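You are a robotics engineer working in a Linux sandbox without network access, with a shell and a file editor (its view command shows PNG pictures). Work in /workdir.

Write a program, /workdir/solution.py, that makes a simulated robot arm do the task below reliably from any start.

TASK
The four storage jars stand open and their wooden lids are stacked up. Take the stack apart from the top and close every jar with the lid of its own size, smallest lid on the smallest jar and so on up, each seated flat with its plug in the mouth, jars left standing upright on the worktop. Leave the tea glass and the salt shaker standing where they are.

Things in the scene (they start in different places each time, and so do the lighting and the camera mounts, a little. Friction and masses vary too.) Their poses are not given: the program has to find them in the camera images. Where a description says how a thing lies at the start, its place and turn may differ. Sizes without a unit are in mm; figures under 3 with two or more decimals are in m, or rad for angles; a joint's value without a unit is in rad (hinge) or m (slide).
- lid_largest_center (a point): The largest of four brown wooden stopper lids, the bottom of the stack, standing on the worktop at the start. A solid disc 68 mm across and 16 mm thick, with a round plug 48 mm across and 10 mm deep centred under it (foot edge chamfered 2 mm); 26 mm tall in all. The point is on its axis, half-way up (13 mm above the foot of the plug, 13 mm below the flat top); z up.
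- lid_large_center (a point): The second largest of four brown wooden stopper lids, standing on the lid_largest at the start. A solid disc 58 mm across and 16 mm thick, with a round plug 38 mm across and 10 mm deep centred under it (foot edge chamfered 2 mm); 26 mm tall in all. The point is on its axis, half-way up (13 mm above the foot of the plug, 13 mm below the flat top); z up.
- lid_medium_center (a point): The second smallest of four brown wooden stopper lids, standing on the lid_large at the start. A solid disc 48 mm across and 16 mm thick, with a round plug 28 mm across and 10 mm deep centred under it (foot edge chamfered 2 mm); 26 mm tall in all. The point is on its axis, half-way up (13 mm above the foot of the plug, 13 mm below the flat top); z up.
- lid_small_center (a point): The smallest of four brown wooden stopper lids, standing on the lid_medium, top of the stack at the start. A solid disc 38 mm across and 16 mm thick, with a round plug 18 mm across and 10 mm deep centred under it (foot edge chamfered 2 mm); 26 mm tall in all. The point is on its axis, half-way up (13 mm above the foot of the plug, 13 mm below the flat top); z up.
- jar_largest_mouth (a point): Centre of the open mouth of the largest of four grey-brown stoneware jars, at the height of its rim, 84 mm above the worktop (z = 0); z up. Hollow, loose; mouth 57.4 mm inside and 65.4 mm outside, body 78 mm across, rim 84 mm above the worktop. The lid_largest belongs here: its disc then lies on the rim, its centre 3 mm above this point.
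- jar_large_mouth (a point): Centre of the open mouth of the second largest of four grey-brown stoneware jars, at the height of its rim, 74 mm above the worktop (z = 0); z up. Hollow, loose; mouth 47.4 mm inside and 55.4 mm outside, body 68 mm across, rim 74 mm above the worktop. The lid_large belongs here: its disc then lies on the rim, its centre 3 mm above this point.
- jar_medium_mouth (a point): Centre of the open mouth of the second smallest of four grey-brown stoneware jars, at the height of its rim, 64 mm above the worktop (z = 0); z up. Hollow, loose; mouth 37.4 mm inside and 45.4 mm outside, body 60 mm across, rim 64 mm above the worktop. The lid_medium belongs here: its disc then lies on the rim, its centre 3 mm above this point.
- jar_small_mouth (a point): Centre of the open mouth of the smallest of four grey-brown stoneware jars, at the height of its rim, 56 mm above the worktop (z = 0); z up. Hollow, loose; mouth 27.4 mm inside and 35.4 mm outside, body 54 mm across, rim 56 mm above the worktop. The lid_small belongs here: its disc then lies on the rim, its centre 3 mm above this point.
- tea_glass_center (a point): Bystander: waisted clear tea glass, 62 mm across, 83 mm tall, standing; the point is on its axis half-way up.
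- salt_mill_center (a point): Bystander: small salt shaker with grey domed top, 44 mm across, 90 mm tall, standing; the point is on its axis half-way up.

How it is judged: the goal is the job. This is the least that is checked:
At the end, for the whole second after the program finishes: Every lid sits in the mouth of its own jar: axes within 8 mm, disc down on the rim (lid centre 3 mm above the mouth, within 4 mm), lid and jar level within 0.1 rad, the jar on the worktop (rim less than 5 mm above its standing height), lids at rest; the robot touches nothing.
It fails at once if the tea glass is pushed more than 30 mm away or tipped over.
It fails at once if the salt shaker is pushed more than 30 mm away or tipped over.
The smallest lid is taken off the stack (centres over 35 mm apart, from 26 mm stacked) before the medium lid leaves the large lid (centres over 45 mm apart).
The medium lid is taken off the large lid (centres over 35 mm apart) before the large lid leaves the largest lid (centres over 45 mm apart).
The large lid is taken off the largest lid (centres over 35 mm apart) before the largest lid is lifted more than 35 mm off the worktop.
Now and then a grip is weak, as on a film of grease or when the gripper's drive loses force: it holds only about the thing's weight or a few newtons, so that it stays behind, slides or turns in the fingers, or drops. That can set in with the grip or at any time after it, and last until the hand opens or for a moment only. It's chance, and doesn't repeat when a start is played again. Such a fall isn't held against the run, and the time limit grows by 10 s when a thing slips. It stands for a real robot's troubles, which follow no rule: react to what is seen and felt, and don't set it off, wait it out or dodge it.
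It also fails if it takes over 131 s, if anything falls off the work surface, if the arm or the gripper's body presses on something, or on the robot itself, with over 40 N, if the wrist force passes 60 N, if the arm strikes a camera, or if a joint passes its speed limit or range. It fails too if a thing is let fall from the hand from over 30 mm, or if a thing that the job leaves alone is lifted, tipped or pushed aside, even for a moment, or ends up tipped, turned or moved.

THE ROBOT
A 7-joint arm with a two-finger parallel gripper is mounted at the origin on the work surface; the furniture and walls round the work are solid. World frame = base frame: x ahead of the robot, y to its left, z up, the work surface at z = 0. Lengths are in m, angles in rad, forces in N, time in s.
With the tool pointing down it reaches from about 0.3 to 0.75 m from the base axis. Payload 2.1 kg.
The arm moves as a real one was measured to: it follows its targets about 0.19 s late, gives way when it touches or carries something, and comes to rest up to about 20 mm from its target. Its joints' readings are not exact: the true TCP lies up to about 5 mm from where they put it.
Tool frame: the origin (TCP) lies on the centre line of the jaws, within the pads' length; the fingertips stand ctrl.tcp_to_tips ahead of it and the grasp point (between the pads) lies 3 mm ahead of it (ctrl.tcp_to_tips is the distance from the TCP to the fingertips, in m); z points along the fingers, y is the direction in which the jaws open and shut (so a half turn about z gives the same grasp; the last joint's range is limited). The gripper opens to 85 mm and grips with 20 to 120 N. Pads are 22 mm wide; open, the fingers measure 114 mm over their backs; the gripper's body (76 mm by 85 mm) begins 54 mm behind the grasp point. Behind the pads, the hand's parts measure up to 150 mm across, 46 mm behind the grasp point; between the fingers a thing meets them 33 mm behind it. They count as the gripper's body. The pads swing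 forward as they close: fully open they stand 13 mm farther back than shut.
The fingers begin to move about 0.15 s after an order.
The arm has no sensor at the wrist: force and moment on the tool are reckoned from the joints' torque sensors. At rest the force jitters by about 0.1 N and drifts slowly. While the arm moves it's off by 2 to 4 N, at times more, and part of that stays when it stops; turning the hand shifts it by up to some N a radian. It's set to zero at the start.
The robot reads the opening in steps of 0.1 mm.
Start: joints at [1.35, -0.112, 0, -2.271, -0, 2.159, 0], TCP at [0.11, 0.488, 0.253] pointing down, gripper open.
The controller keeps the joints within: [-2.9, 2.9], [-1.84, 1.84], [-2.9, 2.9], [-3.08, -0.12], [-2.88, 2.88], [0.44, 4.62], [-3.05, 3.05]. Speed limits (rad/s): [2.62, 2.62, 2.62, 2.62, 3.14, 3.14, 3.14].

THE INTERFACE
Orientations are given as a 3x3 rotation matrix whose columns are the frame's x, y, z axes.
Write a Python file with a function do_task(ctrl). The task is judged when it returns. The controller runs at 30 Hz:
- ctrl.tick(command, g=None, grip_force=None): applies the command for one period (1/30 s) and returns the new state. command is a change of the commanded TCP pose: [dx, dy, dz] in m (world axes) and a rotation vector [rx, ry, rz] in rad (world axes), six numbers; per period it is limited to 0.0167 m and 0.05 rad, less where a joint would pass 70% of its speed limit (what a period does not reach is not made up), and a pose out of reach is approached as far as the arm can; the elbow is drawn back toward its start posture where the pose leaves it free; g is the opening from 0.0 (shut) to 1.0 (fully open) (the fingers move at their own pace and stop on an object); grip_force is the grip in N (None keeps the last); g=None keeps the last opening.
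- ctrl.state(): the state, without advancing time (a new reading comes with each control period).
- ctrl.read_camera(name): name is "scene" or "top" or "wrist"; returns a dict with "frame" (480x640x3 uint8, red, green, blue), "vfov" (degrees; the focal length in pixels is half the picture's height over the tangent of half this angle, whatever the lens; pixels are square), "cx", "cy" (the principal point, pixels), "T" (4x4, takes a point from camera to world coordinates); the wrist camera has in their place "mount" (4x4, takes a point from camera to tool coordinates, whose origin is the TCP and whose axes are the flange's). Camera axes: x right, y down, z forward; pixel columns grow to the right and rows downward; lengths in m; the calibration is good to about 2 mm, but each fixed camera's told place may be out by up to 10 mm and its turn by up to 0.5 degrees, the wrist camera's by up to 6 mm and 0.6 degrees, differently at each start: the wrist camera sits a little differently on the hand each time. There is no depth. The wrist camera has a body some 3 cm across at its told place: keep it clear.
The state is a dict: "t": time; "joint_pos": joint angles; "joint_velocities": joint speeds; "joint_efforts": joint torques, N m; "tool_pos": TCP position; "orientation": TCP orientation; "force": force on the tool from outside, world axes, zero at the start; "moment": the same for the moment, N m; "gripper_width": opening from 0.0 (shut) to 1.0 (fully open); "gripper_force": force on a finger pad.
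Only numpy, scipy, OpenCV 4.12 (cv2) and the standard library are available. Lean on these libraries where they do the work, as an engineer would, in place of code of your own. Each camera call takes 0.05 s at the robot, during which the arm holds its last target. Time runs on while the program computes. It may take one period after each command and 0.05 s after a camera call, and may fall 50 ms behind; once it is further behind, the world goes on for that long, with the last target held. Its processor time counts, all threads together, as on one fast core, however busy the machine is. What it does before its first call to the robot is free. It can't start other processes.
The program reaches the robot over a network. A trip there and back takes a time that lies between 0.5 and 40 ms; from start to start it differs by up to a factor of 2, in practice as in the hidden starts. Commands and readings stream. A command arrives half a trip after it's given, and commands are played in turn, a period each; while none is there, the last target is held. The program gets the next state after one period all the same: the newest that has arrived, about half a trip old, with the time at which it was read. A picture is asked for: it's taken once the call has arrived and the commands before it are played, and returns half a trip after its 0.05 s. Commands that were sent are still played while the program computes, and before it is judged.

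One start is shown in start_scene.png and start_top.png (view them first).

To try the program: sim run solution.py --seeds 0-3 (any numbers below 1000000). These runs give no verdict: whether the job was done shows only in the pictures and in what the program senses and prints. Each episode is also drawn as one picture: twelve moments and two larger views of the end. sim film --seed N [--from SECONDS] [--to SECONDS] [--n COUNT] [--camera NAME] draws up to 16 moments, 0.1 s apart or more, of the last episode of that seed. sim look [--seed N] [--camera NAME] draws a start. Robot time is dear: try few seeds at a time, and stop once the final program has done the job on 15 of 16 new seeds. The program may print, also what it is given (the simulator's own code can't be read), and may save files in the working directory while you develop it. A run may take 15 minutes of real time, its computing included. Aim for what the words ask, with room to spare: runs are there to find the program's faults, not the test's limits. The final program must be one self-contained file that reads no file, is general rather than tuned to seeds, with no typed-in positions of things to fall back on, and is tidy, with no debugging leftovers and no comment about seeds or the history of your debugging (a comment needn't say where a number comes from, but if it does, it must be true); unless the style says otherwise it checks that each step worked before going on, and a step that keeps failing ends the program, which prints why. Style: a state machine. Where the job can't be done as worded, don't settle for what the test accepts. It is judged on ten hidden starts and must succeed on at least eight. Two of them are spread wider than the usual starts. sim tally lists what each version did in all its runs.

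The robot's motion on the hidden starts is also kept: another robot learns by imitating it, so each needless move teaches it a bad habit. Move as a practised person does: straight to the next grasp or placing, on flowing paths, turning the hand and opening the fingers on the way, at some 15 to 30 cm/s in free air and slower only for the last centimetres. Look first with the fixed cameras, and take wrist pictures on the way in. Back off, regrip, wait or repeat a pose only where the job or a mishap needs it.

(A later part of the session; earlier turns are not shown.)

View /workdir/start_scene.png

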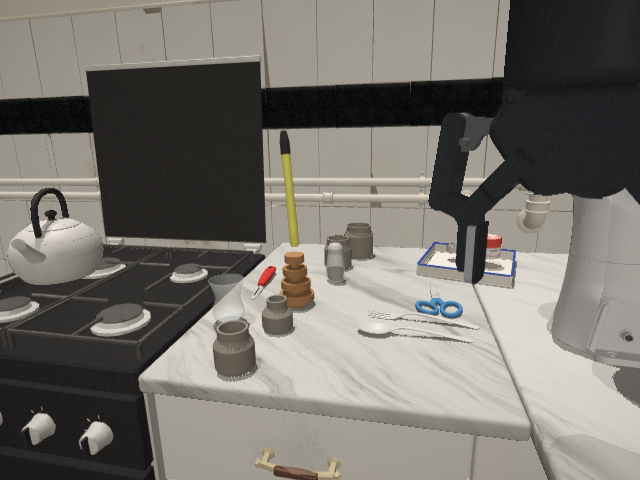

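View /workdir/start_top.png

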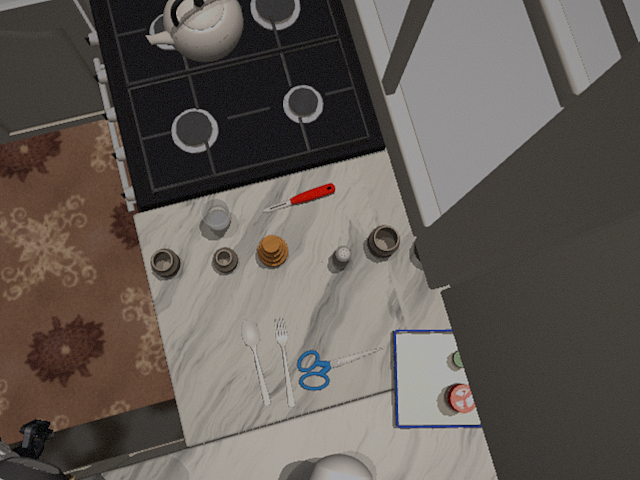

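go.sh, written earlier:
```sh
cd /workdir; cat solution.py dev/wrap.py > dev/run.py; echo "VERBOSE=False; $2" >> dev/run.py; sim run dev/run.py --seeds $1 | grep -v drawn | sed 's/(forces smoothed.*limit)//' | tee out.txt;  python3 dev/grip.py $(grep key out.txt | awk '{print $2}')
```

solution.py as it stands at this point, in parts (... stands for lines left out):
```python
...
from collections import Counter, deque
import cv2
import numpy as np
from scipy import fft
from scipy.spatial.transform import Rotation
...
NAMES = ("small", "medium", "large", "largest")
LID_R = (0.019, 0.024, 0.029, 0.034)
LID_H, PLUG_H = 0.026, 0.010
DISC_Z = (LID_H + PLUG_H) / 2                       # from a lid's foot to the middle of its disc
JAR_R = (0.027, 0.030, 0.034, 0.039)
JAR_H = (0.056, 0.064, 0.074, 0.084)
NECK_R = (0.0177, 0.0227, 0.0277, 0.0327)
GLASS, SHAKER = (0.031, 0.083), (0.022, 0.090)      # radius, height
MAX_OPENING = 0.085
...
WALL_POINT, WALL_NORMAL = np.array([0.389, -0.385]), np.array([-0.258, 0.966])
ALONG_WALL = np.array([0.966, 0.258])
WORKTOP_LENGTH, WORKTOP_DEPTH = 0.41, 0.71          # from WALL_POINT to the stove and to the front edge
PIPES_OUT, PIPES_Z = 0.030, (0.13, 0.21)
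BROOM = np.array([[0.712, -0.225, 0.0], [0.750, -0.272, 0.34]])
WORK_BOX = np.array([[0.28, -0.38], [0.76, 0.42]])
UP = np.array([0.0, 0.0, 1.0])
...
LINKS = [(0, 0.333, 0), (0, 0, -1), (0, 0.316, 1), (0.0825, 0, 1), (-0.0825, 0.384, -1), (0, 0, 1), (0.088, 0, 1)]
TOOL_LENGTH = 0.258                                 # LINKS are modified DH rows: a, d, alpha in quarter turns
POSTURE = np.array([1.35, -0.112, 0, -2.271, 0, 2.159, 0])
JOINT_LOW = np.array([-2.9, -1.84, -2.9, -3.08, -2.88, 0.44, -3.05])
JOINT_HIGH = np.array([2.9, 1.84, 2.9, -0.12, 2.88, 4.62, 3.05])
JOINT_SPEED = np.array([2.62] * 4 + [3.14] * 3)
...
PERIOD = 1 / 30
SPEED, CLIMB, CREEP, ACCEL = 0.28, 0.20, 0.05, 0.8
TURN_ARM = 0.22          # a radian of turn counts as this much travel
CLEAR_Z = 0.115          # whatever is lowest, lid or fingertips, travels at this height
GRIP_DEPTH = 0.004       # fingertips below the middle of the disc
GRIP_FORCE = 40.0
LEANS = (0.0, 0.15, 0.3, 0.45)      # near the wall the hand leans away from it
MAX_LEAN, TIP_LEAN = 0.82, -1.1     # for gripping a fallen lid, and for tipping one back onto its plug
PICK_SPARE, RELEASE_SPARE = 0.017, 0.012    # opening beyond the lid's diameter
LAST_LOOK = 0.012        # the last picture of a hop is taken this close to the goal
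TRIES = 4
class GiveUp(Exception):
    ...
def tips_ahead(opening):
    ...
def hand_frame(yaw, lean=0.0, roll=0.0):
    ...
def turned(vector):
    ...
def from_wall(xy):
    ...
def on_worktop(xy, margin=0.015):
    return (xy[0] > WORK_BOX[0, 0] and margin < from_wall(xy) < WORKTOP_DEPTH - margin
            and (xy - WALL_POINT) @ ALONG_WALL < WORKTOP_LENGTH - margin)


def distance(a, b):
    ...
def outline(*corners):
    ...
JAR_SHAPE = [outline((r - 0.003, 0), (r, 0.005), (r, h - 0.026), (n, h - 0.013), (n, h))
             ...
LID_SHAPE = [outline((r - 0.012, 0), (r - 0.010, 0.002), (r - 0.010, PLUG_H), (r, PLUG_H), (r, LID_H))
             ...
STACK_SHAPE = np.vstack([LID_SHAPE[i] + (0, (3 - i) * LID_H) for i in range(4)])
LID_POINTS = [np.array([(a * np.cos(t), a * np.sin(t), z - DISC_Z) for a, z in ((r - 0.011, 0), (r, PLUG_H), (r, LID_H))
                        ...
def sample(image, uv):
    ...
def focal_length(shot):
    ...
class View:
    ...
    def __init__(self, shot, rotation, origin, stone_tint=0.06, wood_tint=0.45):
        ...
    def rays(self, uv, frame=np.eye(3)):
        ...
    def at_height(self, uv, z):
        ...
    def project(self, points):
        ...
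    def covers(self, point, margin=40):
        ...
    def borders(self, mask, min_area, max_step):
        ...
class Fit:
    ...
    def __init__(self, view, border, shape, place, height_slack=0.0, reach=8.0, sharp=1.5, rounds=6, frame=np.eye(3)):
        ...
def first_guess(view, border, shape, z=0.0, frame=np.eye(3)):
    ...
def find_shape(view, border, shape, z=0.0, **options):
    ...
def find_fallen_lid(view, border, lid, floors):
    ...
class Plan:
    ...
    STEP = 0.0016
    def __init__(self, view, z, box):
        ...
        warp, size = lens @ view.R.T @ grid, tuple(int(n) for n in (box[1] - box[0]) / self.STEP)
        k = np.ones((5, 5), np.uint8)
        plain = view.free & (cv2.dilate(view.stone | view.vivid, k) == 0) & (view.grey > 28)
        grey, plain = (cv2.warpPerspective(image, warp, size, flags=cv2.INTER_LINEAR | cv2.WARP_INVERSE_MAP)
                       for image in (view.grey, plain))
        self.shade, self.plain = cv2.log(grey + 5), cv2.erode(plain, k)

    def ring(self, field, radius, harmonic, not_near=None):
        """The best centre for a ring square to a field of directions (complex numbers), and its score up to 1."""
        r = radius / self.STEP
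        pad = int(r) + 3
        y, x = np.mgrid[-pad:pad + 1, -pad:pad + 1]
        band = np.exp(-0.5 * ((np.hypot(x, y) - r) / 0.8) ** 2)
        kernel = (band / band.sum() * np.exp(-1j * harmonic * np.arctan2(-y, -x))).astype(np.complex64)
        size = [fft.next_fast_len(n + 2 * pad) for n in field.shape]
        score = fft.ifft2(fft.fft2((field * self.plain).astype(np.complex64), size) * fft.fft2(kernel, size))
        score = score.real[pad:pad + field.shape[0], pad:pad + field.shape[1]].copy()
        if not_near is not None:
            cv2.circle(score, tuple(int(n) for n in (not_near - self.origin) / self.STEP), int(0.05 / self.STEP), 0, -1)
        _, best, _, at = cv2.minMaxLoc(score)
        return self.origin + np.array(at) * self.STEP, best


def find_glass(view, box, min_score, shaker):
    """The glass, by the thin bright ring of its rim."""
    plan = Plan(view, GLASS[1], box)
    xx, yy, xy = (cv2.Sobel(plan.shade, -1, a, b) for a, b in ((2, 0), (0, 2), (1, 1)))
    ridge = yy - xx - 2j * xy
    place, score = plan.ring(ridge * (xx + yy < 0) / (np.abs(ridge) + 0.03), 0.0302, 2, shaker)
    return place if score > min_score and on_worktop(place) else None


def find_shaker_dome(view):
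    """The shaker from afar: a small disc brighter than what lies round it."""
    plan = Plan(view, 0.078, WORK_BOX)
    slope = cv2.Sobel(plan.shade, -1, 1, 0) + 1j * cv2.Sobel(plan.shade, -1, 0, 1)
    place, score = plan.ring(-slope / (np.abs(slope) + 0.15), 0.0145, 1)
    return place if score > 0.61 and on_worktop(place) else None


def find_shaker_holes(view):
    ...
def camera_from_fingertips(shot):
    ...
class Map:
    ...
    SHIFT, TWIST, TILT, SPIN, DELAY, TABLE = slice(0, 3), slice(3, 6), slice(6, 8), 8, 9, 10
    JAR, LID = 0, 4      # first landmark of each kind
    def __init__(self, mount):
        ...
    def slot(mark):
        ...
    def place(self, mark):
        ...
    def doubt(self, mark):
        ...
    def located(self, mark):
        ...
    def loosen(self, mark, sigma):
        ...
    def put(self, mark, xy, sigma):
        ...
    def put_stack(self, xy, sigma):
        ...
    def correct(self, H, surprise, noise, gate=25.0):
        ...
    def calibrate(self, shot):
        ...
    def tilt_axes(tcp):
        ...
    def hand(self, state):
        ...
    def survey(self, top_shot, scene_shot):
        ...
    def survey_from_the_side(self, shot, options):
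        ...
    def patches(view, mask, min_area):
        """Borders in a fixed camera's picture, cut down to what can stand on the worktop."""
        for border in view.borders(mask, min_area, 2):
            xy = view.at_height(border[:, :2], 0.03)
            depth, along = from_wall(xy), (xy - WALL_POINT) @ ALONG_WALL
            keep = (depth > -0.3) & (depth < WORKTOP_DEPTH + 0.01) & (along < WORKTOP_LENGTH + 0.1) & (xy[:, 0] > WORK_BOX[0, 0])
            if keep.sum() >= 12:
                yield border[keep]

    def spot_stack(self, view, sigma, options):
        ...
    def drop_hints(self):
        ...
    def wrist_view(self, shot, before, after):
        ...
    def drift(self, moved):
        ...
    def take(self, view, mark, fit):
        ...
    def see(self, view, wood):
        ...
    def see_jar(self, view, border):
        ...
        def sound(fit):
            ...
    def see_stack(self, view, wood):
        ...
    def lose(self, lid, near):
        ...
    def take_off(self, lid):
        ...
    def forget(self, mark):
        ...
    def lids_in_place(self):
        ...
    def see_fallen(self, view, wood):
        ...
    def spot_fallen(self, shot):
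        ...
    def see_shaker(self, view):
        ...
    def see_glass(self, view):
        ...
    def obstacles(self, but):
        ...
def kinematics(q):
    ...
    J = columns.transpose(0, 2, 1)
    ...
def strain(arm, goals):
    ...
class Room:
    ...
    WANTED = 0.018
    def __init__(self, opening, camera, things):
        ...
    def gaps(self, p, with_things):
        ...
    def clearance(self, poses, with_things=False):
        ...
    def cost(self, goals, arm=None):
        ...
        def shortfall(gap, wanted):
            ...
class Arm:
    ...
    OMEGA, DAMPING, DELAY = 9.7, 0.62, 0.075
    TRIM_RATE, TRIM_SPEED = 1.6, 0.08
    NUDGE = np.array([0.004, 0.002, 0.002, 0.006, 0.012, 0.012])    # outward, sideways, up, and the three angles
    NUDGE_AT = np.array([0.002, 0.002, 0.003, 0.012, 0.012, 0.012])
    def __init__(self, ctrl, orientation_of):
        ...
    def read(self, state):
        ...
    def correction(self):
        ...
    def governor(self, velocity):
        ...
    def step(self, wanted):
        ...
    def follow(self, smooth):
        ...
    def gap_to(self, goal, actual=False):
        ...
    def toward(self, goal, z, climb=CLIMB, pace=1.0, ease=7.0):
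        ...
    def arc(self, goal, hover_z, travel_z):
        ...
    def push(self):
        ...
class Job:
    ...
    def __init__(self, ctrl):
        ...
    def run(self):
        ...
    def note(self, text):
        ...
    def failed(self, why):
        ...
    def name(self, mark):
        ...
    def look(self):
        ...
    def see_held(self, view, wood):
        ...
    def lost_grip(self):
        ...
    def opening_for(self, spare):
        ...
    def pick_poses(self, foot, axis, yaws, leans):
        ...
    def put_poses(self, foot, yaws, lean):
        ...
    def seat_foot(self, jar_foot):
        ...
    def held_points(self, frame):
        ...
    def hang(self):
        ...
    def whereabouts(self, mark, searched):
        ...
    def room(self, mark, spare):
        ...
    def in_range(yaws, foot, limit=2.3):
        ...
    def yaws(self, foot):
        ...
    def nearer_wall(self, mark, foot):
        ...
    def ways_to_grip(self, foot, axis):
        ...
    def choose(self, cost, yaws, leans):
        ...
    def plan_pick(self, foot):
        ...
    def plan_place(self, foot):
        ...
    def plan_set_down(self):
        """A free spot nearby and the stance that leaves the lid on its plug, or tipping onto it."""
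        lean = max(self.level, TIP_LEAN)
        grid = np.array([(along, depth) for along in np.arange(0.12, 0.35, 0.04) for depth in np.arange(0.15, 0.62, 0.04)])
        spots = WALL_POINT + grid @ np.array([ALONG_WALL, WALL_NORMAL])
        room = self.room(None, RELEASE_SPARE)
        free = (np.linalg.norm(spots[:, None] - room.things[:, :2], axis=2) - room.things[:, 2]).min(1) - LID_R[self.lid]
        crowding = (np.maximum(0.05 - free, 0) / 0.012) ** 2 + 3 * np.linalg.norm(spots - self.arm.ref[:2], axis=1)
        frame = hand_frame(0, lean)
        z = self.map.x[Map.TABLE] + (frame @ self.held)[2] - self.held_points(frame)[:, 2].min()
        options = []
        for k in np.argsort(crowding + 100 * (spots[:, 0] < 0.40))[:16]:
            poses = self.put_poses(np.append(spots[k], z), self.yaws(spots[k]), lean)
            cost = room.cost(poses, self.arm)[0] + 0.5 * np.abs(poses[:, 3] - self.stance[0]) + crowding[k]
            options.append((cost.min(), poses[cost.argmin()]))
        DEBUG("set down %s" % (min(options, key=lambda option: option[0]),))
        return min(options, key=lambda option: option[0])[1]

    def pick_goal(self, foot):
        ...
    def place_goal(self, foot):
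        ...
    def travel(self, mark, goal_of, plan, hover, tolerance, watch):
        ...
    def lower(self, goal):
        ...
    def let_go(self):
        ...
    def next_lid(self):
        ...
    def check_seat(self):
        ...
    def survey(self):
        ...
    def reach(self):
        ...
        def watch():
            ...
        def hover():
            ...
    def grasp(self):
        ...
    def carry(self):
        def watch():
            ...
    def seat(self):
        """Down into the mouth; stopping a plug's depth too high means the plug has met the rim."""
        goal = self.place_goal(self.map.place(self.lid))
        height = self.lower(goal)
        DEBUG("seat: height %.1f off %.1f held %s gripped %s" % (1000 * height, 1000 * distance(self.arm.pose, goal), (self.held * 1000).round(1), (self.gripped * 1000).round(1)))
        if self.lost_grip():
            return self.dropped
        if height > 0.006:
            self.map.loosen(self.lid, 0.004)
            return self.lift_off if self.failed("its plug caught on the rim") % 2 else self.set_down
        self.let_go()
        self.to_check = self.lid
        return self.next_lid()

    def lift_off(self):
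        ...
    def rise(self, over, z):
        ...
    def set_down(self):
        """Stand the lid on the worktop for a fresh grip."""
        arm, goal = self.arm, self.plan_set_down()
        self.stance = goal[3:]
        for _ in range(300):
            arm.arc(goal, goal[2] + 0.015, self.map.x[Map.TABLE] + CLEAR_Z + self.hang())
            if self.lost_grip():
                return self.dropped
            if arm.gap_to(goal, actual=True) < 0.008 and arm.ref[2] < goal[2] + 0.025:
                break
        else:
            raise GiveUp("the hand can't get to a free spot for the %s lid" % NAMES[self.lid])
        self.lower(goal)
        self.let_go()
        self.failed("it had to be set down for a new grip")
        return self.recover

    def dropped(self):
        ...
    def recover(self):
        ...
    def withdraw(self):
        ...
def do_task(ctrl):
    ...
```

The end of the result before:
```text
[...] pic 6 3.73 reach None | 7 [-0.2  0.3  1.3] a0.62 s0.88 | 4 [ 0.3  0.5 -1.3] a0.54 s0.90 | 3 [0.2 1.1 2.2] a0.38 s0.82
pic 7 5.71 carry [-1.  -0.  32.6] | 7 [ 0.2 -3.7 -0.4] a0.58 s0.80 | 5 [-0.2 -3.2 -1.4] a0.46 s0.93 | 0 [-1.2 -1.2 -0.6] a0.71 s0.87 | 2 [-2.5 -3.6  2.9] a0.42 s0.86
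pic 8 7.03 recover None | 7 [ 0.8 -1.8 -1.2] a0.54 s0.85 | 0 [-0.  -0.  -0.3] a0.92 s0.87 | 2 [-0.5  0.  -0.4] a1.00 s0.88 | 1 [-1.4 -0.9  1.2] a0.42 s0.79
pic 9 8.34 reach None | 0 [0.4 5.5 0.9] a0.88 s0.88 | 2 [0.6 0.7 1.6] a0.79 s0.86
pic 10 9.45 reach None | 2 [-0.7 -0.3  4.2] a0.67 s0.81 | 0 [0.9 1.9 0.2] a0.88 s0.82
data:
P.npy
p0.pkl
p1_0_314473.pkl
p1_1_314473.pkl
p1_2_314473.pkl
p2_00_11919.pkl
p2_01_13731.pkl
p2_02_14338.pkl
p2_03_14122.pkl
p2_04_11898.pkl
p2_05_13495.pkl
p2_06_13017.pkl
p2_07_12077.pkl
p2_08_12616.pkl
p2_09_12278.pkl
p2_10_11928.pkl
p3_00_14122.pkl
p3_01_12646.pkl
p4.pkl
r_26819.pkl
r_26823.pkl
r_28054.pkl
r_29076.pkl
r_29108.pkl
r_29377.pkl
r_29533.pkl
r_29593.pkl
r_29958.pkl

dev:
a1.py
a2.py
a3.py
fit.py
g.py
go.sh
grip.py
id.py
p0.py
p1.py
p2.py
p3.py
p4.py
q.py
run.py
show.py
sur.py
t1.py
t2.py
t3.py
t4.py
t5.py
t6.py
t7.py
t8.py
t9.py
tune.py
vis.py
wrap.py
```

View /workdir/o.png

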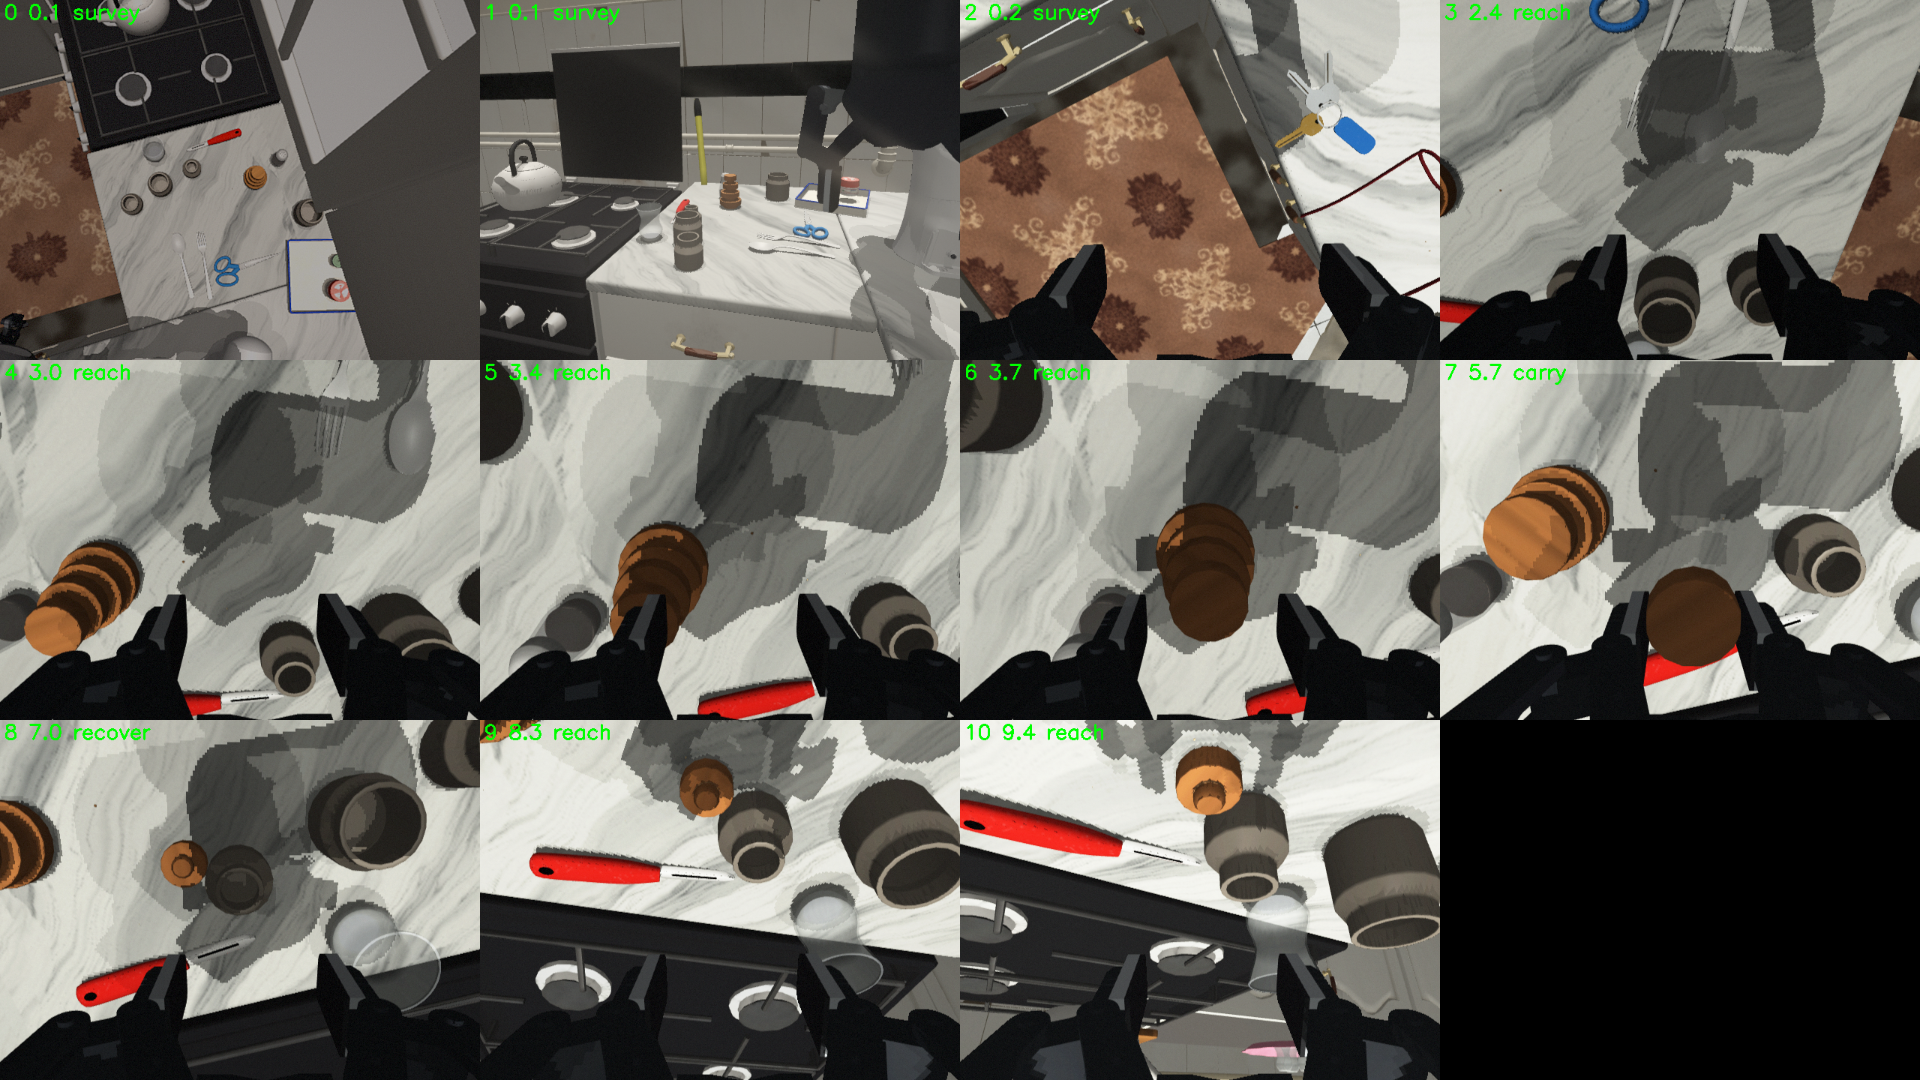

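```bash
cd /workdir && ls pics | head -100; cat > dev/s1.py <<'E'
import sys,glob,pickle,numpy as np,cv2
sys.path.insert(0,'.')
import solution as S
shots=[]
for f in sorted(glob.glob('data/r_*.pkl')):
    log,pics,ev=pickle.load(open(f,'rb')); shots.append((f,pics[0]))
for f in sorted(glob.glob('data/p2_*.pkl')):
    d=pickle.load(open(f,'rb'))
    print(type(d), len(d), [type(x) for x in d][:5] if not isinstance(d,dict) else d.keys()); break
E
python3 dev/s1.py; cat dev/t9.py | head -30
```

```text
film_15_10.png
film_15_11.png
film_15_13.png
film_15_16.png
film_15_20.png
film_15_23.png
film_15_25.png
film_15_26.png
film_15_3.png
film_15_4.png
film_15_5.png
film_17_2.png
film_17_5.png
film_18_5.png
film_19_1.png
film_20_1.png
film_25_0.png
film_25_11.png
film_25_2.png
film_25_20.png
film_25_4.png
film_27_3.png
film_27_7.png
film_29_3.png
film_29_7.png
film_31_7.png
film_31_8.png
film_4_0.png
film_4_1.png
film_4_2.png
look_1.png
look_10.png
look_11.png
look_12.png
look_13.png
look_14.png
look_15.png
look_16.png
look_17.png
look_18.png
look_19.png
look_2.png
look_20.png
look_21.png
look_22.png
look_23.png
look_24.png
look_25.png
look_26.png
look_27.png
look_28.png
look_29.png
look_3.png
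look_30.png
look_31.png
look_32.png
look_33.png
look_34.png
look_35.png
look_36.png
look_37.png
look_38.png
look_39.png
look_4.png
look_40.png
look_41.png
look_42.png
look_44.png
look_5.png
look_6.png
look_7.png
look_8.png
look_9.png
part_0_5.png
part_1_7.png
<class 'tuple'> 2 [<class 'list'>, <class 'list'>]
import sys; sys.path.insert(0,'.')
from solution import *
import pickle,glob,time
np.set_printoptions(precision=0,suppress=True,linewidth=190)
for f in sorted(glob.glob('data/p[123]_*')):
    log,pics=pickle.load(open(f,'rb')); m=Map(pics[2]['mount']); t0=time.time(); m.calibrate(pics[2]); m.survey(pics[1],pics[0])
    def show(): print('   ',*[(m.place(k)[:2]*1000,m.seen[k]) if m.known[k] else None for k in (0,1,2,3,4,7)],'H',[(h*1000,int(i)) for h,i in m.hints],'G',m.glass if m.glass is None else m.glass*1000,'S',m.shaker if m.shaker is None else m.shaker*1000)
    print(f,'%.2f s'%(time.time()-t0),len(m.low)); show(); ts=[]
    for c in pics[5:]:
        if c['name']!='wrist': continue
        t0=time.time(); v=m.wrist_view(c,c['s0'],c['s1']); m.see(v,v.borders(v.wood,900,5)); t1=time.time(); m.see_shaker(v); t2=time.time(); m.see_glass(v); ts.append((t1-t0,t2-t1,time.time()-t2))
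    show(); print('    cal',(m.x[:11]*1000).round(1).tolist(),np.max(ts,0)*1000)
```

```bash
cd /workdir && cat > dev/s1.py <<'E'
import sys,glob,pickle,numpy as np,cv2
sys.path.insert(0,'.')
from solution import *
shots={}
for f in sorted(glob.glob('data/r_*.pkl')):
    log,pics,ev=pickle.load(open(f,'rb')); shots[round(pics[0]['T'][0,3],5)]=pics[0]
for f in sorted(glob.glob('data/p[123]_*.pkl')):
    log,pics=pickle.load(open(f,'rb')); shots[round(pics[1]['T'][0,3],5)]=pics[1]
shots=list(shots.values()); pickle.dump(shots,open('data/tops.pkl','wb'))
ims=[]
for k,s in enumerate(shots):
    v=View(s,s['T'][:3,:3],s['T'][:3,3]); plan=Plan(v,0.078,WORK_BOX)
    slope = cv2.Sobel(plan.shade, -1, 1, 0) + 1j * cv2.Sobel(plan.shade, -1, 0, 1)
    fld=-slope / (np.abs(slope) + 0.15)
    p,sc=plan.ring(fld,0.0145,1); p2,sc2=plan.ring(fld,0.0145,1,p)
    im=s['frame'][...,::-1].copy()
    for q,c in ((p,(0,255,0)),(p2,(0,0,255))): cv2.circle(im,tuple(int(x) for x in v.project(np.append(q,.078))),16,c,1)
    im=im[120:380,110:490]; cv2.putText(im,'%d %.2f %.2f'%(k,sc,sc2),(3,20),0,.7,(0,255,255),2); ims.append(im)
while len(ims)%5: ims.append(0*ims[0])
cv2.imwrite('o.png',np.vstack([np.hstack(ims[i:i+5]) for i in range(0,len(ims),5)]))
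E
python3 dev/s1.py
```

View /workdir/o.png

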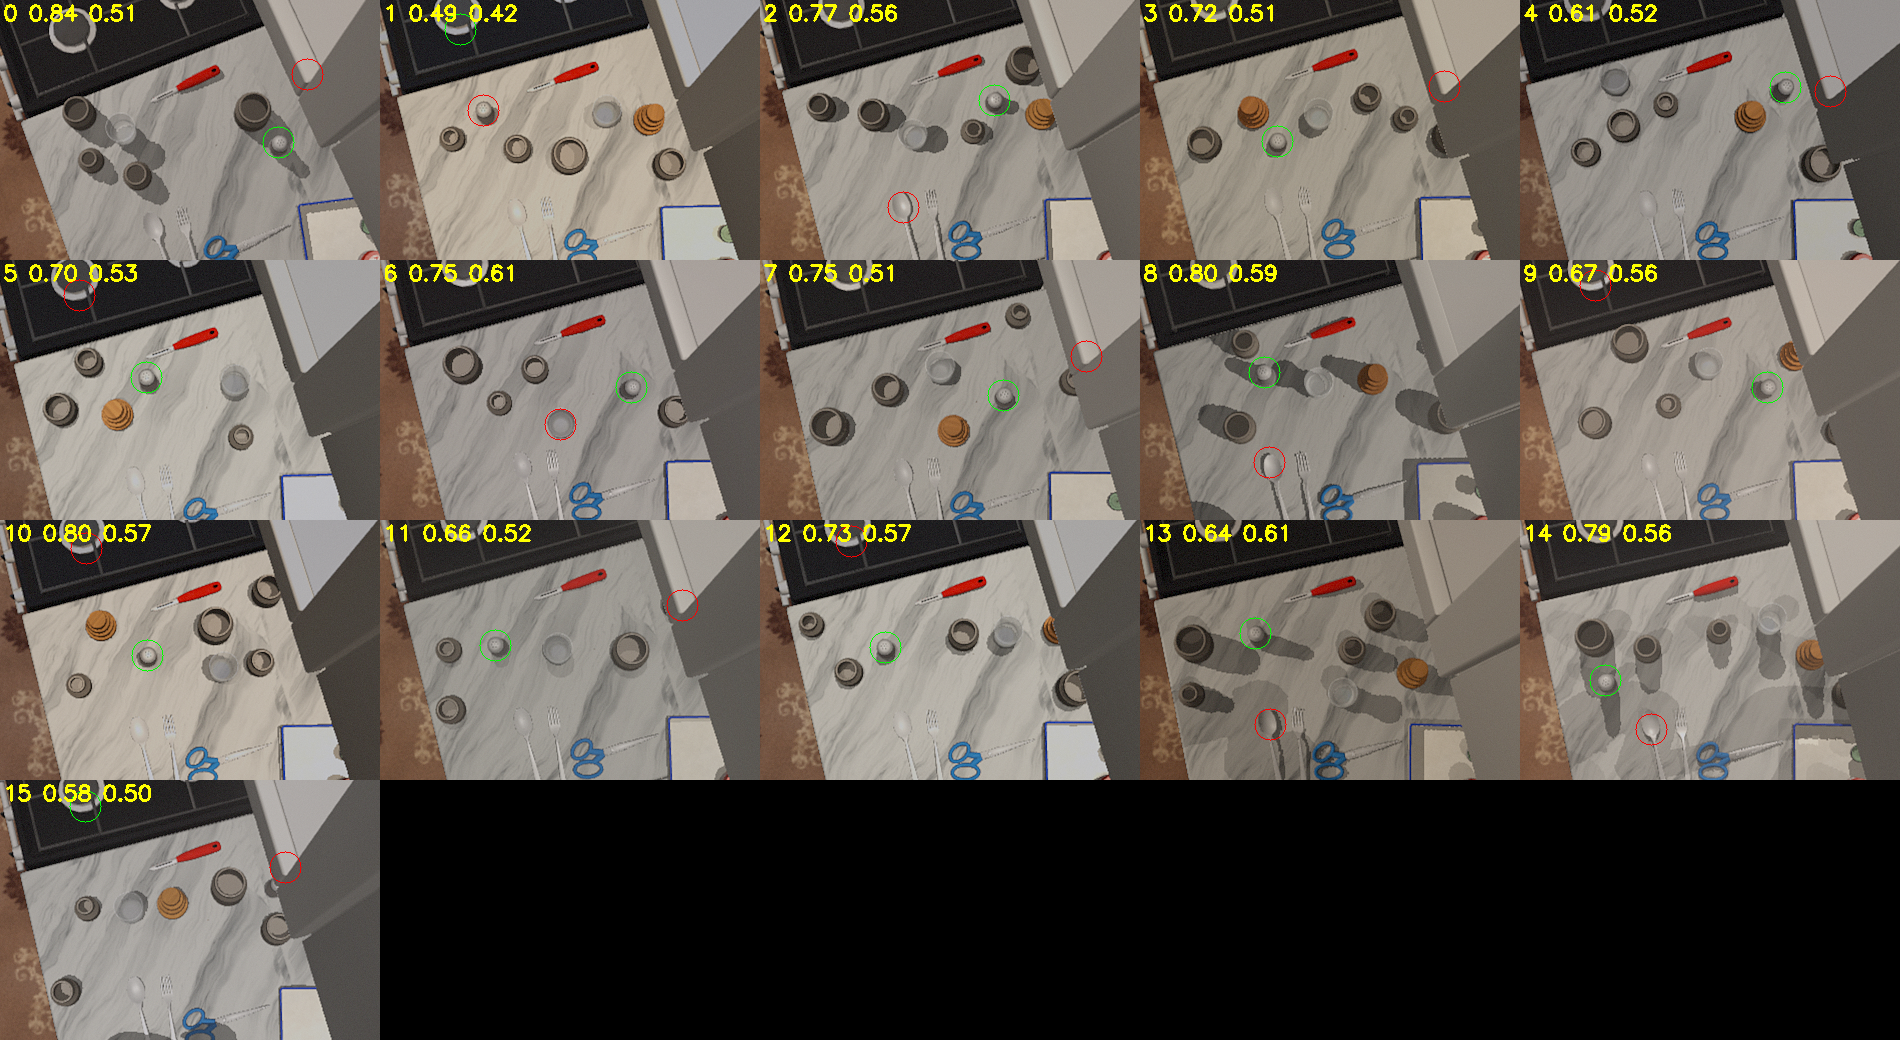

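```bash
cd /workdir && cat > dev/s2.py <<'E'
import sys,glob,pickle,numpy as np,cv2
sys.path.insert(0,'.')
from solution import *
shots=pickle.load(open('data/tops.pkl','rb'))
def ring(plan, field, radius, harmonic):
    r = radius / plan.STEP; pad = int(r) + 3
    y, x = np.mgrid[-pad:pad + 1, -pad:pad + 1]
    band = np.exp(-0.5 * ((np.hypot(x, y) - r) / 0.8) ** 2)
    kernel = (band / band.sum() * np.exp(-1j * harmonic * np.arctan2(-y, -x))).astype(np.complex64)
    size = [fft.next_fast_len(n + 2 * pad) for n in field.shape]
    score = fft.ifft2(fft.fft2(field.astype(np.complex64), size) * fft.fft2(kernel, size))
    return score.real[pad:pad + field.shape[0], pad:pad + field.shape[1]].copy()
ims=[]
print(shots[0]['T'][:3,3])
for k,s in enumerate(shots):
    v=View(s,s['T'][:3,:3],s['T'][:3,3])
    def fld(z):
        plan=Plan(v,z,WORK_BOX)
        slope = cv2.Sobel(plan.shade, -1, 1, 0) + 1j * cv2.Sobel(plan.shade, -1, 0, 1)
        return plan,slope / (np.abs(slope) + 0.15)
    plan,f=fld(.078)
    a=ring(plan,-f,.0145,1)
    p2,f2=fld(float(sys.argv[1]))
    b=ring(p2,f2,float(sys.argv[2]),1)
    sc=a+np.minimum(b,a)
    sc*=plan.plain
    yy,xx=np.mgrid[:sc.shape[0],:sc.shape[1]]; xy=plan.origin+np.stack([xx,yy],-1)*plan.STEP
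    sc*=(from_wall(xy)>.02)&(from_wall(xy)<WORKTOP_DEPTH)&((xy-WALL_POINT)@ALONG_WALL<WORKTOP_LENGTH-.015)
    im=s['frame'][...,::-1].copy(); t=str(k)
    for c in ((0,255,0),(0,0,255)):
        _,best,_,at=cv2.minMaxLoc(sc); q=plan.origin+np.array(at)*plan.STEP; cv2.circle(sc,at,25,0,-1); t+=' %.2f(%.2f)'%(best,a[at[1],at[0]])
        cv2.circle(im,tuple(int(x) for x in v.project(np.append(q,.078))),16,c,1)
    im=im[120:380,110:490]; cv2.putText(im,t,(3,20),0,.7,(0,255,255),2); ims.append(im); print(t,end=' | ')
while len(ims)%4: ims.append(0*ims[0])
cv2.imwrite('o.png',np.vstack([np.hstack(ims[i:i+4]) for i in range(0,len(ims),4)]))
E
for a in "0.078 0.023" "0.06 0.023" "0.02 0.024" "0.04 0.026" "0.04 0.023"; do echo; echo $a; python3 dev/s2.py $a; done
```

View /workdir/o.png

```text

0.078 0.023
[0.26819053 0.05822456 1.37529008]
0 1.07(0.83) 0.73(0.36) | 1 1.26(0.63) 0.70(0.41) | 2 1.40(0.77) 0.85(0.53) | 3 1.23(0.72) 0.69(0.39) | 4 1.13(0.60) 0.77(0.45) | 5 1.21(0.66) 0.70(0.40) | 6 1.34(0.75) 0.72(0.41) | 7 1.25(0.73) 0.69(0.40) | 8 0.96(0.79) 0.83(0.58) | 9 1.13(0.67) 0.66(0.38) | 10 1.52(0.76) 0.69(0.41) | 11 1.30(0.66) 0.72(0.43) | 12 1.39(0.73) 0.77(0.45) | 13 1.07(0.63) 0.82(0.52) | 14 1.09(0.79) 0.74(0.43) | 15 0.73(0.41) 0.65(0.33) | 
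0.06 0.023
[0.26819053 0.05822456 1.37529008]
0 1.03(0.82) 0.73(0.36) | 1 1.33(0.69) 0.73(0.41) | 2 1.38(0.77) 0.83(0.53) | 3 1.29(0.72) 0.73(0.39) | 4 1.09(0.61) 0.77(0.45) | 5 1.25(0.68) 0.72(0.42) | 6 1.39(0.75) 0.73(0.41) | 7 1.25(0.72) 0.69(0.38) | 8 0.95(0.77) 0.82(0.59) | 9 1.15(0.67) 0.69(0.38) | 10 1.56(0.80) 0.72(0.41) | 11 1.32(0.66) 0.74(0.43) | 12 1.42(0.73) 0.79(0.45) | 13 1.09(0.64) 0.79(0.47) | 14 1.09(0.79) 0.70(0.55) | 15 0.71(0.40) 0.64(0.32) | 
0.02 0.024
[0.26819053 0.05822456 1.37529008]
0 0.82(0.82) 0.61(0.50) | 1 1.19(0.69) 0.66(0.51) | 2 0.80(0.71) 0.74(0.49) | 3 0.99(0.60) 0.72(0.38) | 4 1.16(0.59) 0.66(0.44) | 5 1.14(0.68) 0.69(0.51) | 6 1.04(0.75) 0.71(0.54) | 7 0.95(0.61) 0.55(0.40) | 8 0.82(0.53) 0.57(0.51) | 9 0.81(0.62) 0.61(0.36) | 10 1.01(0.67) 0.75(0.53) | 11 0.97(0.63) 0.64(0.38) | 12 1.11(0.73) 0.69(0.51) | 13 0.87(0.64) 0.76(0.59) | 14 0.87(0.73) 0.68(0.55) | 15 0.63(0.49) 0.56(0.30) | 
0.04 0.026
[0.26819053 0.05822456 1.37529008]
0 1.05(0.78) 0.61(0.45) | 1 1.29(0.64) 0.61(0.35) | 2 1.14(0.71) 0.82(0.52) | 3 1.12(0.72) 0.69(0.36) | 4 1.07(0.61) 0.64(0.38) | 5 1.19(0.68) 0.61(0.48) | 6 1.25(0.75) 0.80(0.61) | 7 1.17(0.72) 0.63(0.36) | 8 0.90(0.73) 0.81(0.58) | 9 0.98(0.62) 0.60(0.36) | 10 1.27(0.80) 0.69(0.39) | 11 1.11(0.63) 0.62(0.38) | 12 1.24(0.70) 0.69(0.39) | 13 0.96(0.64) 0.90(0.53) | 14 0.94(0.75) 0.65(0.55) | 15 0.61(0.49) 0.59(0.30) | 
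0.04 0.023
[0.26819053 0.05822456 1.37529008]
0 0.90(0.82) 0.59(0.35) | 1 1.21(0.69) 0.70(0.41) | 2 1.05(0.62) 0.78(0.53) | 3 1.19(0.60) 0.75(0.39) | 4 1.14(0.60) 0.73(0.42) | 5 1.14(0.68) 0.65(0.39) | 6 1.26(0.75) 0.68(0.39) | 7 1.11(0.72) 0.62(0.38) | 8 0.80(0.53) 0.71(0.69) | 9 1.00(0.62) 0.68(0.38) | 10 1.36(0.74) 0.73(0.41) | 11 1.18(0.63) 0.71(0.42) | 12 1.26(0.67) 0.75(0.43) | 13 0.99(0.60) 0.75(0.60) | 14 1.01(0.73) 0.70(0.55) | 15 0.64(0.36) 0.59(0.30) |
```

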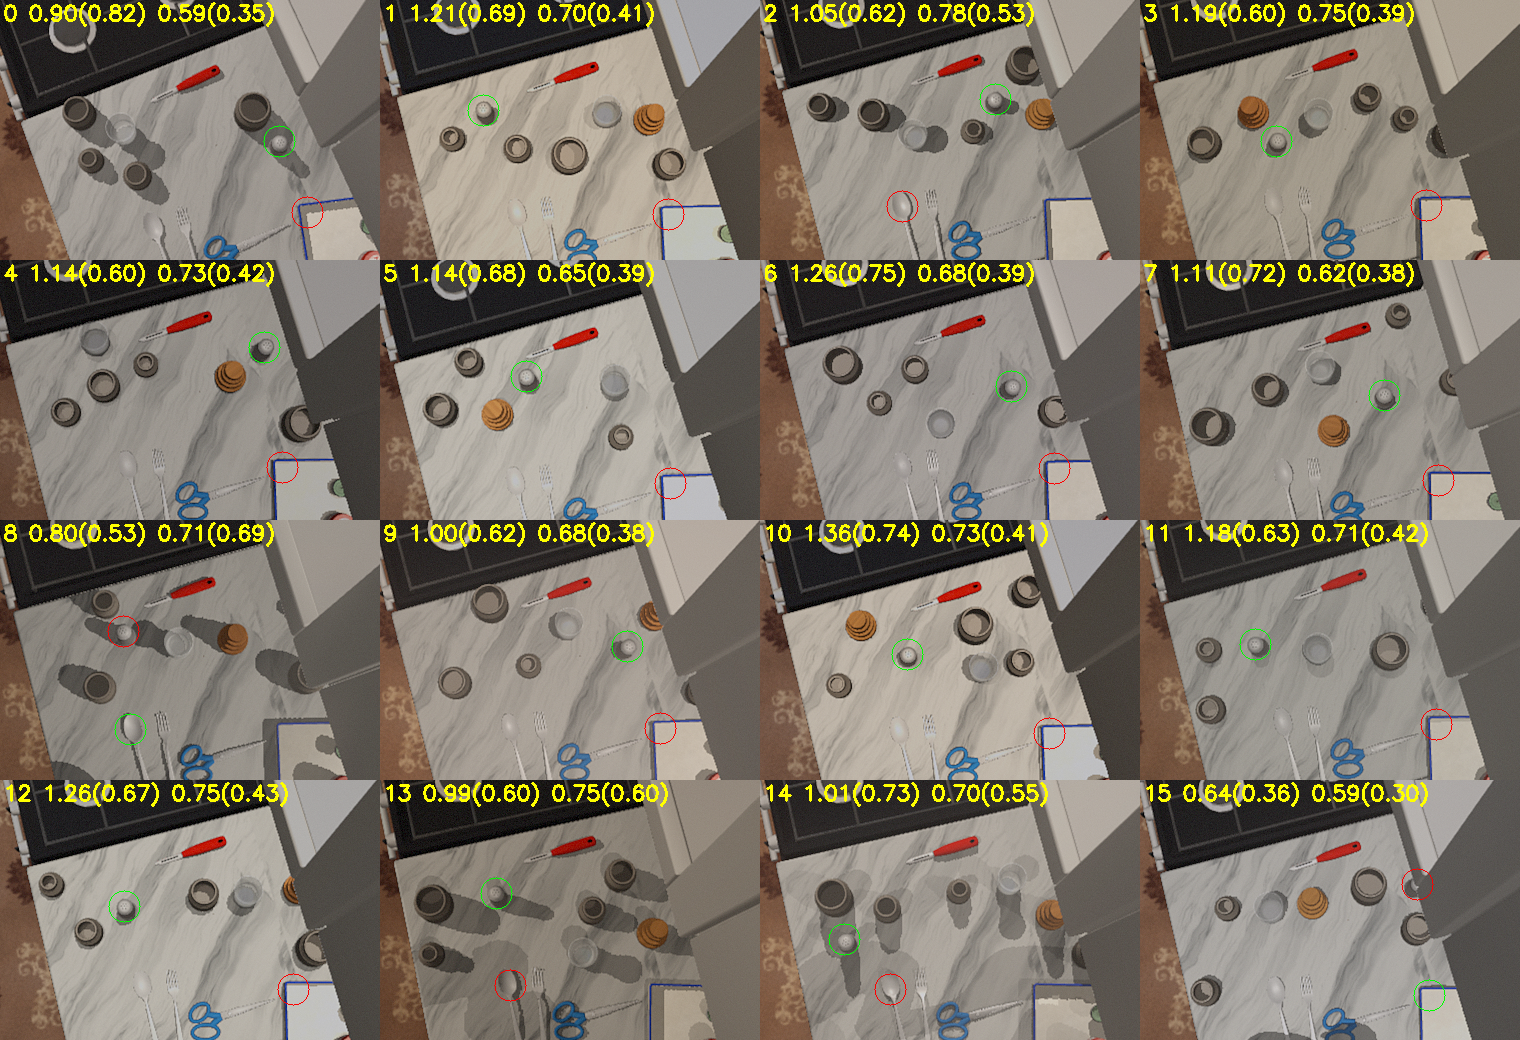

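```bash
cd /workdir && python3 - <<'E'
s=open('solution.py').read()
def rep(a,b):
    global s
    assert s.count(a)==1,(s.count(a),a); s=s.replace(a,b)
rep('''    return (xy[0] > WORK_BOX[0, 0] and margin < from_wall(xy) < WORKTOP_DEPTH - margin
            and (xy - WALL_POINT) @ ALONG_WALL < WORKTOP_LENGTH - margin)
''','''    depth, along = from_wall(xy), (xy - WALL_POINT) @ ALONG_WALL
    return (xy[..., 0] > WORK_BOX[0, 0]) & (depth > margin) & (depth < WORKTOP_DEPTH - margin) & (along < WORKTOP_LENGTH - margin)
''')
rep('''    def ring(self, field, radius, harmonic, not_near=None):
        """The best centre for a ring square to a field of directions (complex numbers), and its score up to 1."""''',
'''    def ring(self, field, radius, harmonic):
        """For each centre, how well a ring is square to a field of directions (complex numbers), up to 1."""''')
rep('''fft.fft2((field * self.plain).astype(np.complex64), size) * fft.fft2(kernel, size))
        score = score.real[pad:pad + field.shape[0], pad:pad + field.shape[1]].copy()
        if not_near is not None:
            cv2.circle(score, tuple(int(n) for n in (not_near - self.origin) / self.STEP), int(0.05 / self.STEP), 0, -1)
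        _, best, _, at = cv2.minMaxLoc(score)
        return self.origin + np.array(at) * self.STEP, best
''','''fft.fft2(field.astype(np.complex64), size) * fft.fft2(kernel, size))
        return score.real[pad:pad + field.shape[0], pad:pad + field.shape[1]]

    def best(self, score, least, not_near=None):
        """The place on the worktop with the best score, if that is good enough."""
        good = score > least
        places = self.origin + np.argwhere(good)[:, ::-1] * self.STEP
        allowed = on_worktop(places)
        if not_near is not None:
            allowed &= np.linalg.norm(places - not_near, axis=1) > 0.05
        return places[(score[good] * allowed).argmax()] if allowed.any() else None
''')
rep('''    place, score = plan.ring(ridge * (xx + yy < 0) / (np.abs(ridge) + 0.03), 0.0302, 2, shaker)
    return place if score > min_score and on_worktop(place) else None
''','''    bright = plan.plain * (xx + yy < 0) * ridge / (np.abs(ridge) + 0.03)
    return plan.best(plan.ring(bright, 0.0302, 2), min_score, shaker)
''')
rep('''a small disc brighter than what lies round it."""''','''a small bright disc with a darker band round it."""''')
rep('''    place, score = plan.ring(-slope / (np.abs(slope) + 0.15), 0.0145, 1)
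    return place if score > 0.61 and on_worktop(place) else None
''','''    slope /= np.abs(slope) + 0.15
    dome, body = plan.ring(-slope, 0.0145, 1), plan.ring(slope, 0.023, 1)
    return plan.best(plan.plain * (dome + np.minimum(body, dome)), 0.8)
''')
rep('''for depth in np.arange(0.15, 0.62, 0.04)])''','''for depth in np.arange(0.22, 0.63, 0.04)])''')
rep('''100 * (spots[:, 0] < 0.40))''','''100 * (spots[:, 0] < 0.45))''')
rep('''        self.lower(goal)
        self.let_go()
        self.failed("it had to be set down''','''        if self.lower(goal) > 0.012 and not self.lost_grip():
            self.failed("something lay where it was to be set down")
            self.map.low.append(arm.pose[:2] + (arm.frame @ self.held)[:2])
            return self.set_down
        self.let_go()
        self.failed("it had to be set down''')
open('solution.py','w').write(s)
E
cat > dev/s3.py <<'E'
import sys,glob,pickle,numpy as np,cv2,time
sys.path.insert(0,'.')
from solution import *
shots=pickle.load(open('data/tops.pkl','rb')); ims=[]
for k,s in enumerate(shots):
    v=View(s,s['T'][:3,:3],s['T'][:3,3]); t=time.time(); sh=find_shaker_dome(v); g=find_glass(v,WORK_BOX,.4,sh); t=time.time()-t
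    im=s['frame'][...,::-1].copy()
    for q,c in ((sh,(0,255,0)),(g,(0,0,255))):
        if q is not None: cv2.circle(im,tuple(int(x) for x in v.project(np.append(q,.08))),20,c,1)
    for x in (.40,.45): cv2.line(im,*[tuple(int(a) for a in v.project(np.array([x,y,0]))) for y in (-.3,.3)],(255,255,0),1)
    im=im[120:380,110:490]; cv2.putText(im,'%d %.3f'%(k,t),(3,20),0,.7,(0,255,255),2); ims.append(im)
cv2.imwrite('o.png',np.vstack([np.hstack(ims[i:i+4]) for i in range(0,len(ims),4)]))
E
python3 dev/s3.py
```

View /workdir/o.png

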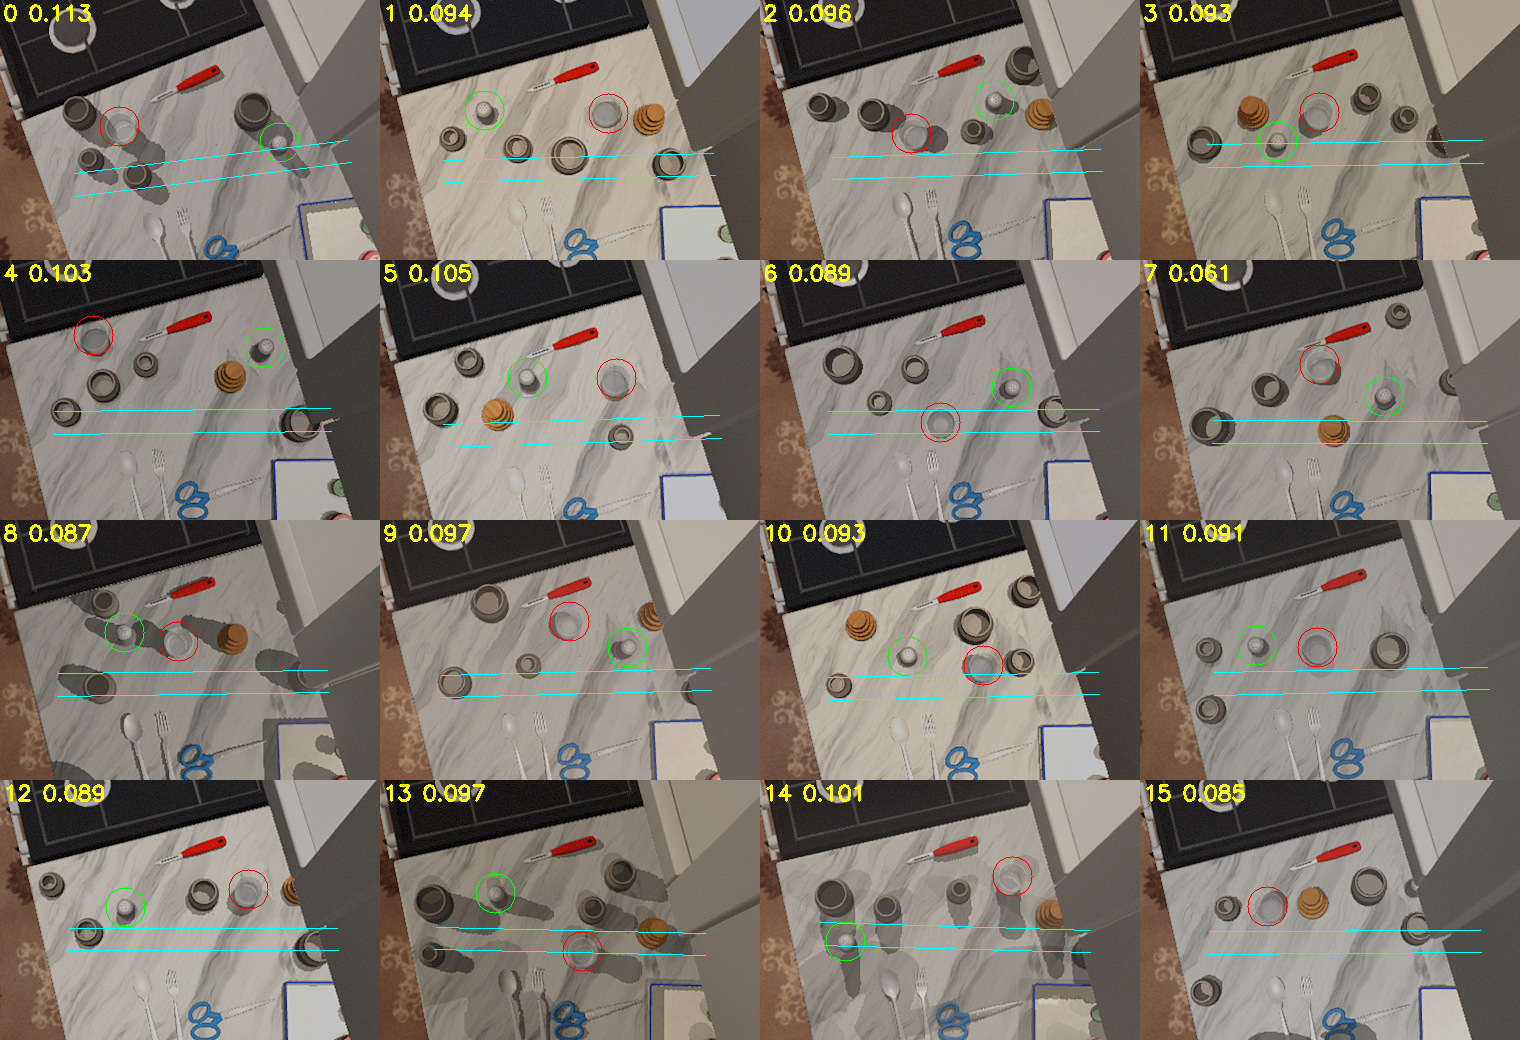

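```bash
cd /workdir && sed -i 's/100 \* (spots\[:, 0\] < 0.45))/100 * (spots[:, 0] < 0.42))/; s/np.arange(0.12, 0.35, 0.04)/np.arange(0.12, 0.30, 0.04)/' solution.py && bash dev/go.sh 8,13 "DROPS={0:5,1:7,2:9,3:11}"
```

```text
seed 8: ran (41.86 s, 0.08 s of it while the program computed)
  peaks : {'wrist_N': 8.12, 'joint_speed': 0.71}
  printed:
             seat: height 2.8 off 0.7 held [-2.7  0.6 44.7] gripped [-1.3 -0.  32. ]
             check [ 2.   0.9 -2.7] arc 1.00 support 133
      9.3 s  small jar closed
     13.1 s  medium lid: it slipped from the fingers
             found False [ 531. -152.   51.] axis [0. 0. 1.]
             seat: height -1.7 off 0.3 held [ 3.7 -0.2 33. ] gripped [ 0.1  0.  33.5]
             check [ 0.4 -0.9 -2. ] arc 1.00 support 119
     26.5 s  medium jar closed
     29.9 s  large lid: it slipped from the fingers
             found False [ 531. -153.   26.] axis [0. 0. 1.]
             seat: height -1.7 off 0.5 held [ 1.6 -0.1 31.3] gripped [-1.1 -0.  32.3]
             check [-0.1 -0.3 -0.6] arc 0.96 support 104
     37.5 s  large jar closed
    Stopping: the arm has run into something
    cal [-0.5, -2.3, 1.2, -2.1, -5.0, -0.6, -1.1, -3.3, -38.4, -53.2, -0.3] wall [615, 485, 179, 383, 188]
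    key 26823
seed 13: ran (11.47 s, 0.14 s of it while the program computed)
  peaks : {'wrist_N': 22.18, 'joint_speed': 0.44}
  printed:
      6.3 s  small lid: it slipped from the fingers
             found True [ 537. -232.   24.] axis [ 0. -0. -1.]
    Stopping: the small lid has fallen where the hand can't get at it
    cal [1.0, 2.7, 2.9, -1.0, -2.9, 0.3, -0.6, 0.9, -38.8, -53.6, 4.6] wall [641, 668, 126, 261, 107]
    key 29315
2 run
26823 
   5.1c:36.1/40 
   5.4c:36.1/40 5.4c:37.5/1 5.5c:39.7/0 5.6c:38.6/0 5.6c:34.8/43 5.7c:34.4/40 
   12.5c:46.1/41 
   12.8c:46.1/41 12.9c:47.5/0 12.9c:49.8/0 13.0c:48.6/0 13.0c:44.2/0 13.1c:39.3/0 
   22.5c:46.1/41 
   29.3c:56.0/42 
   29.7c:56.0/42 29.7c:57.4/1 29.7c:59.7/0 29.8c:58.6/0 29.9c:54.1/0 29.9c:49.4/0 
   33.9c:56.0/42 
   40.2c:65.7/45
29315 
   5.8c:36.0/40 
   6.1c:36.0/40 6.1c:37.4/1 6.2c:39.7/0 6.3c:38.6/0 6.3c:34.2/0 6.3c:29.3/0
```

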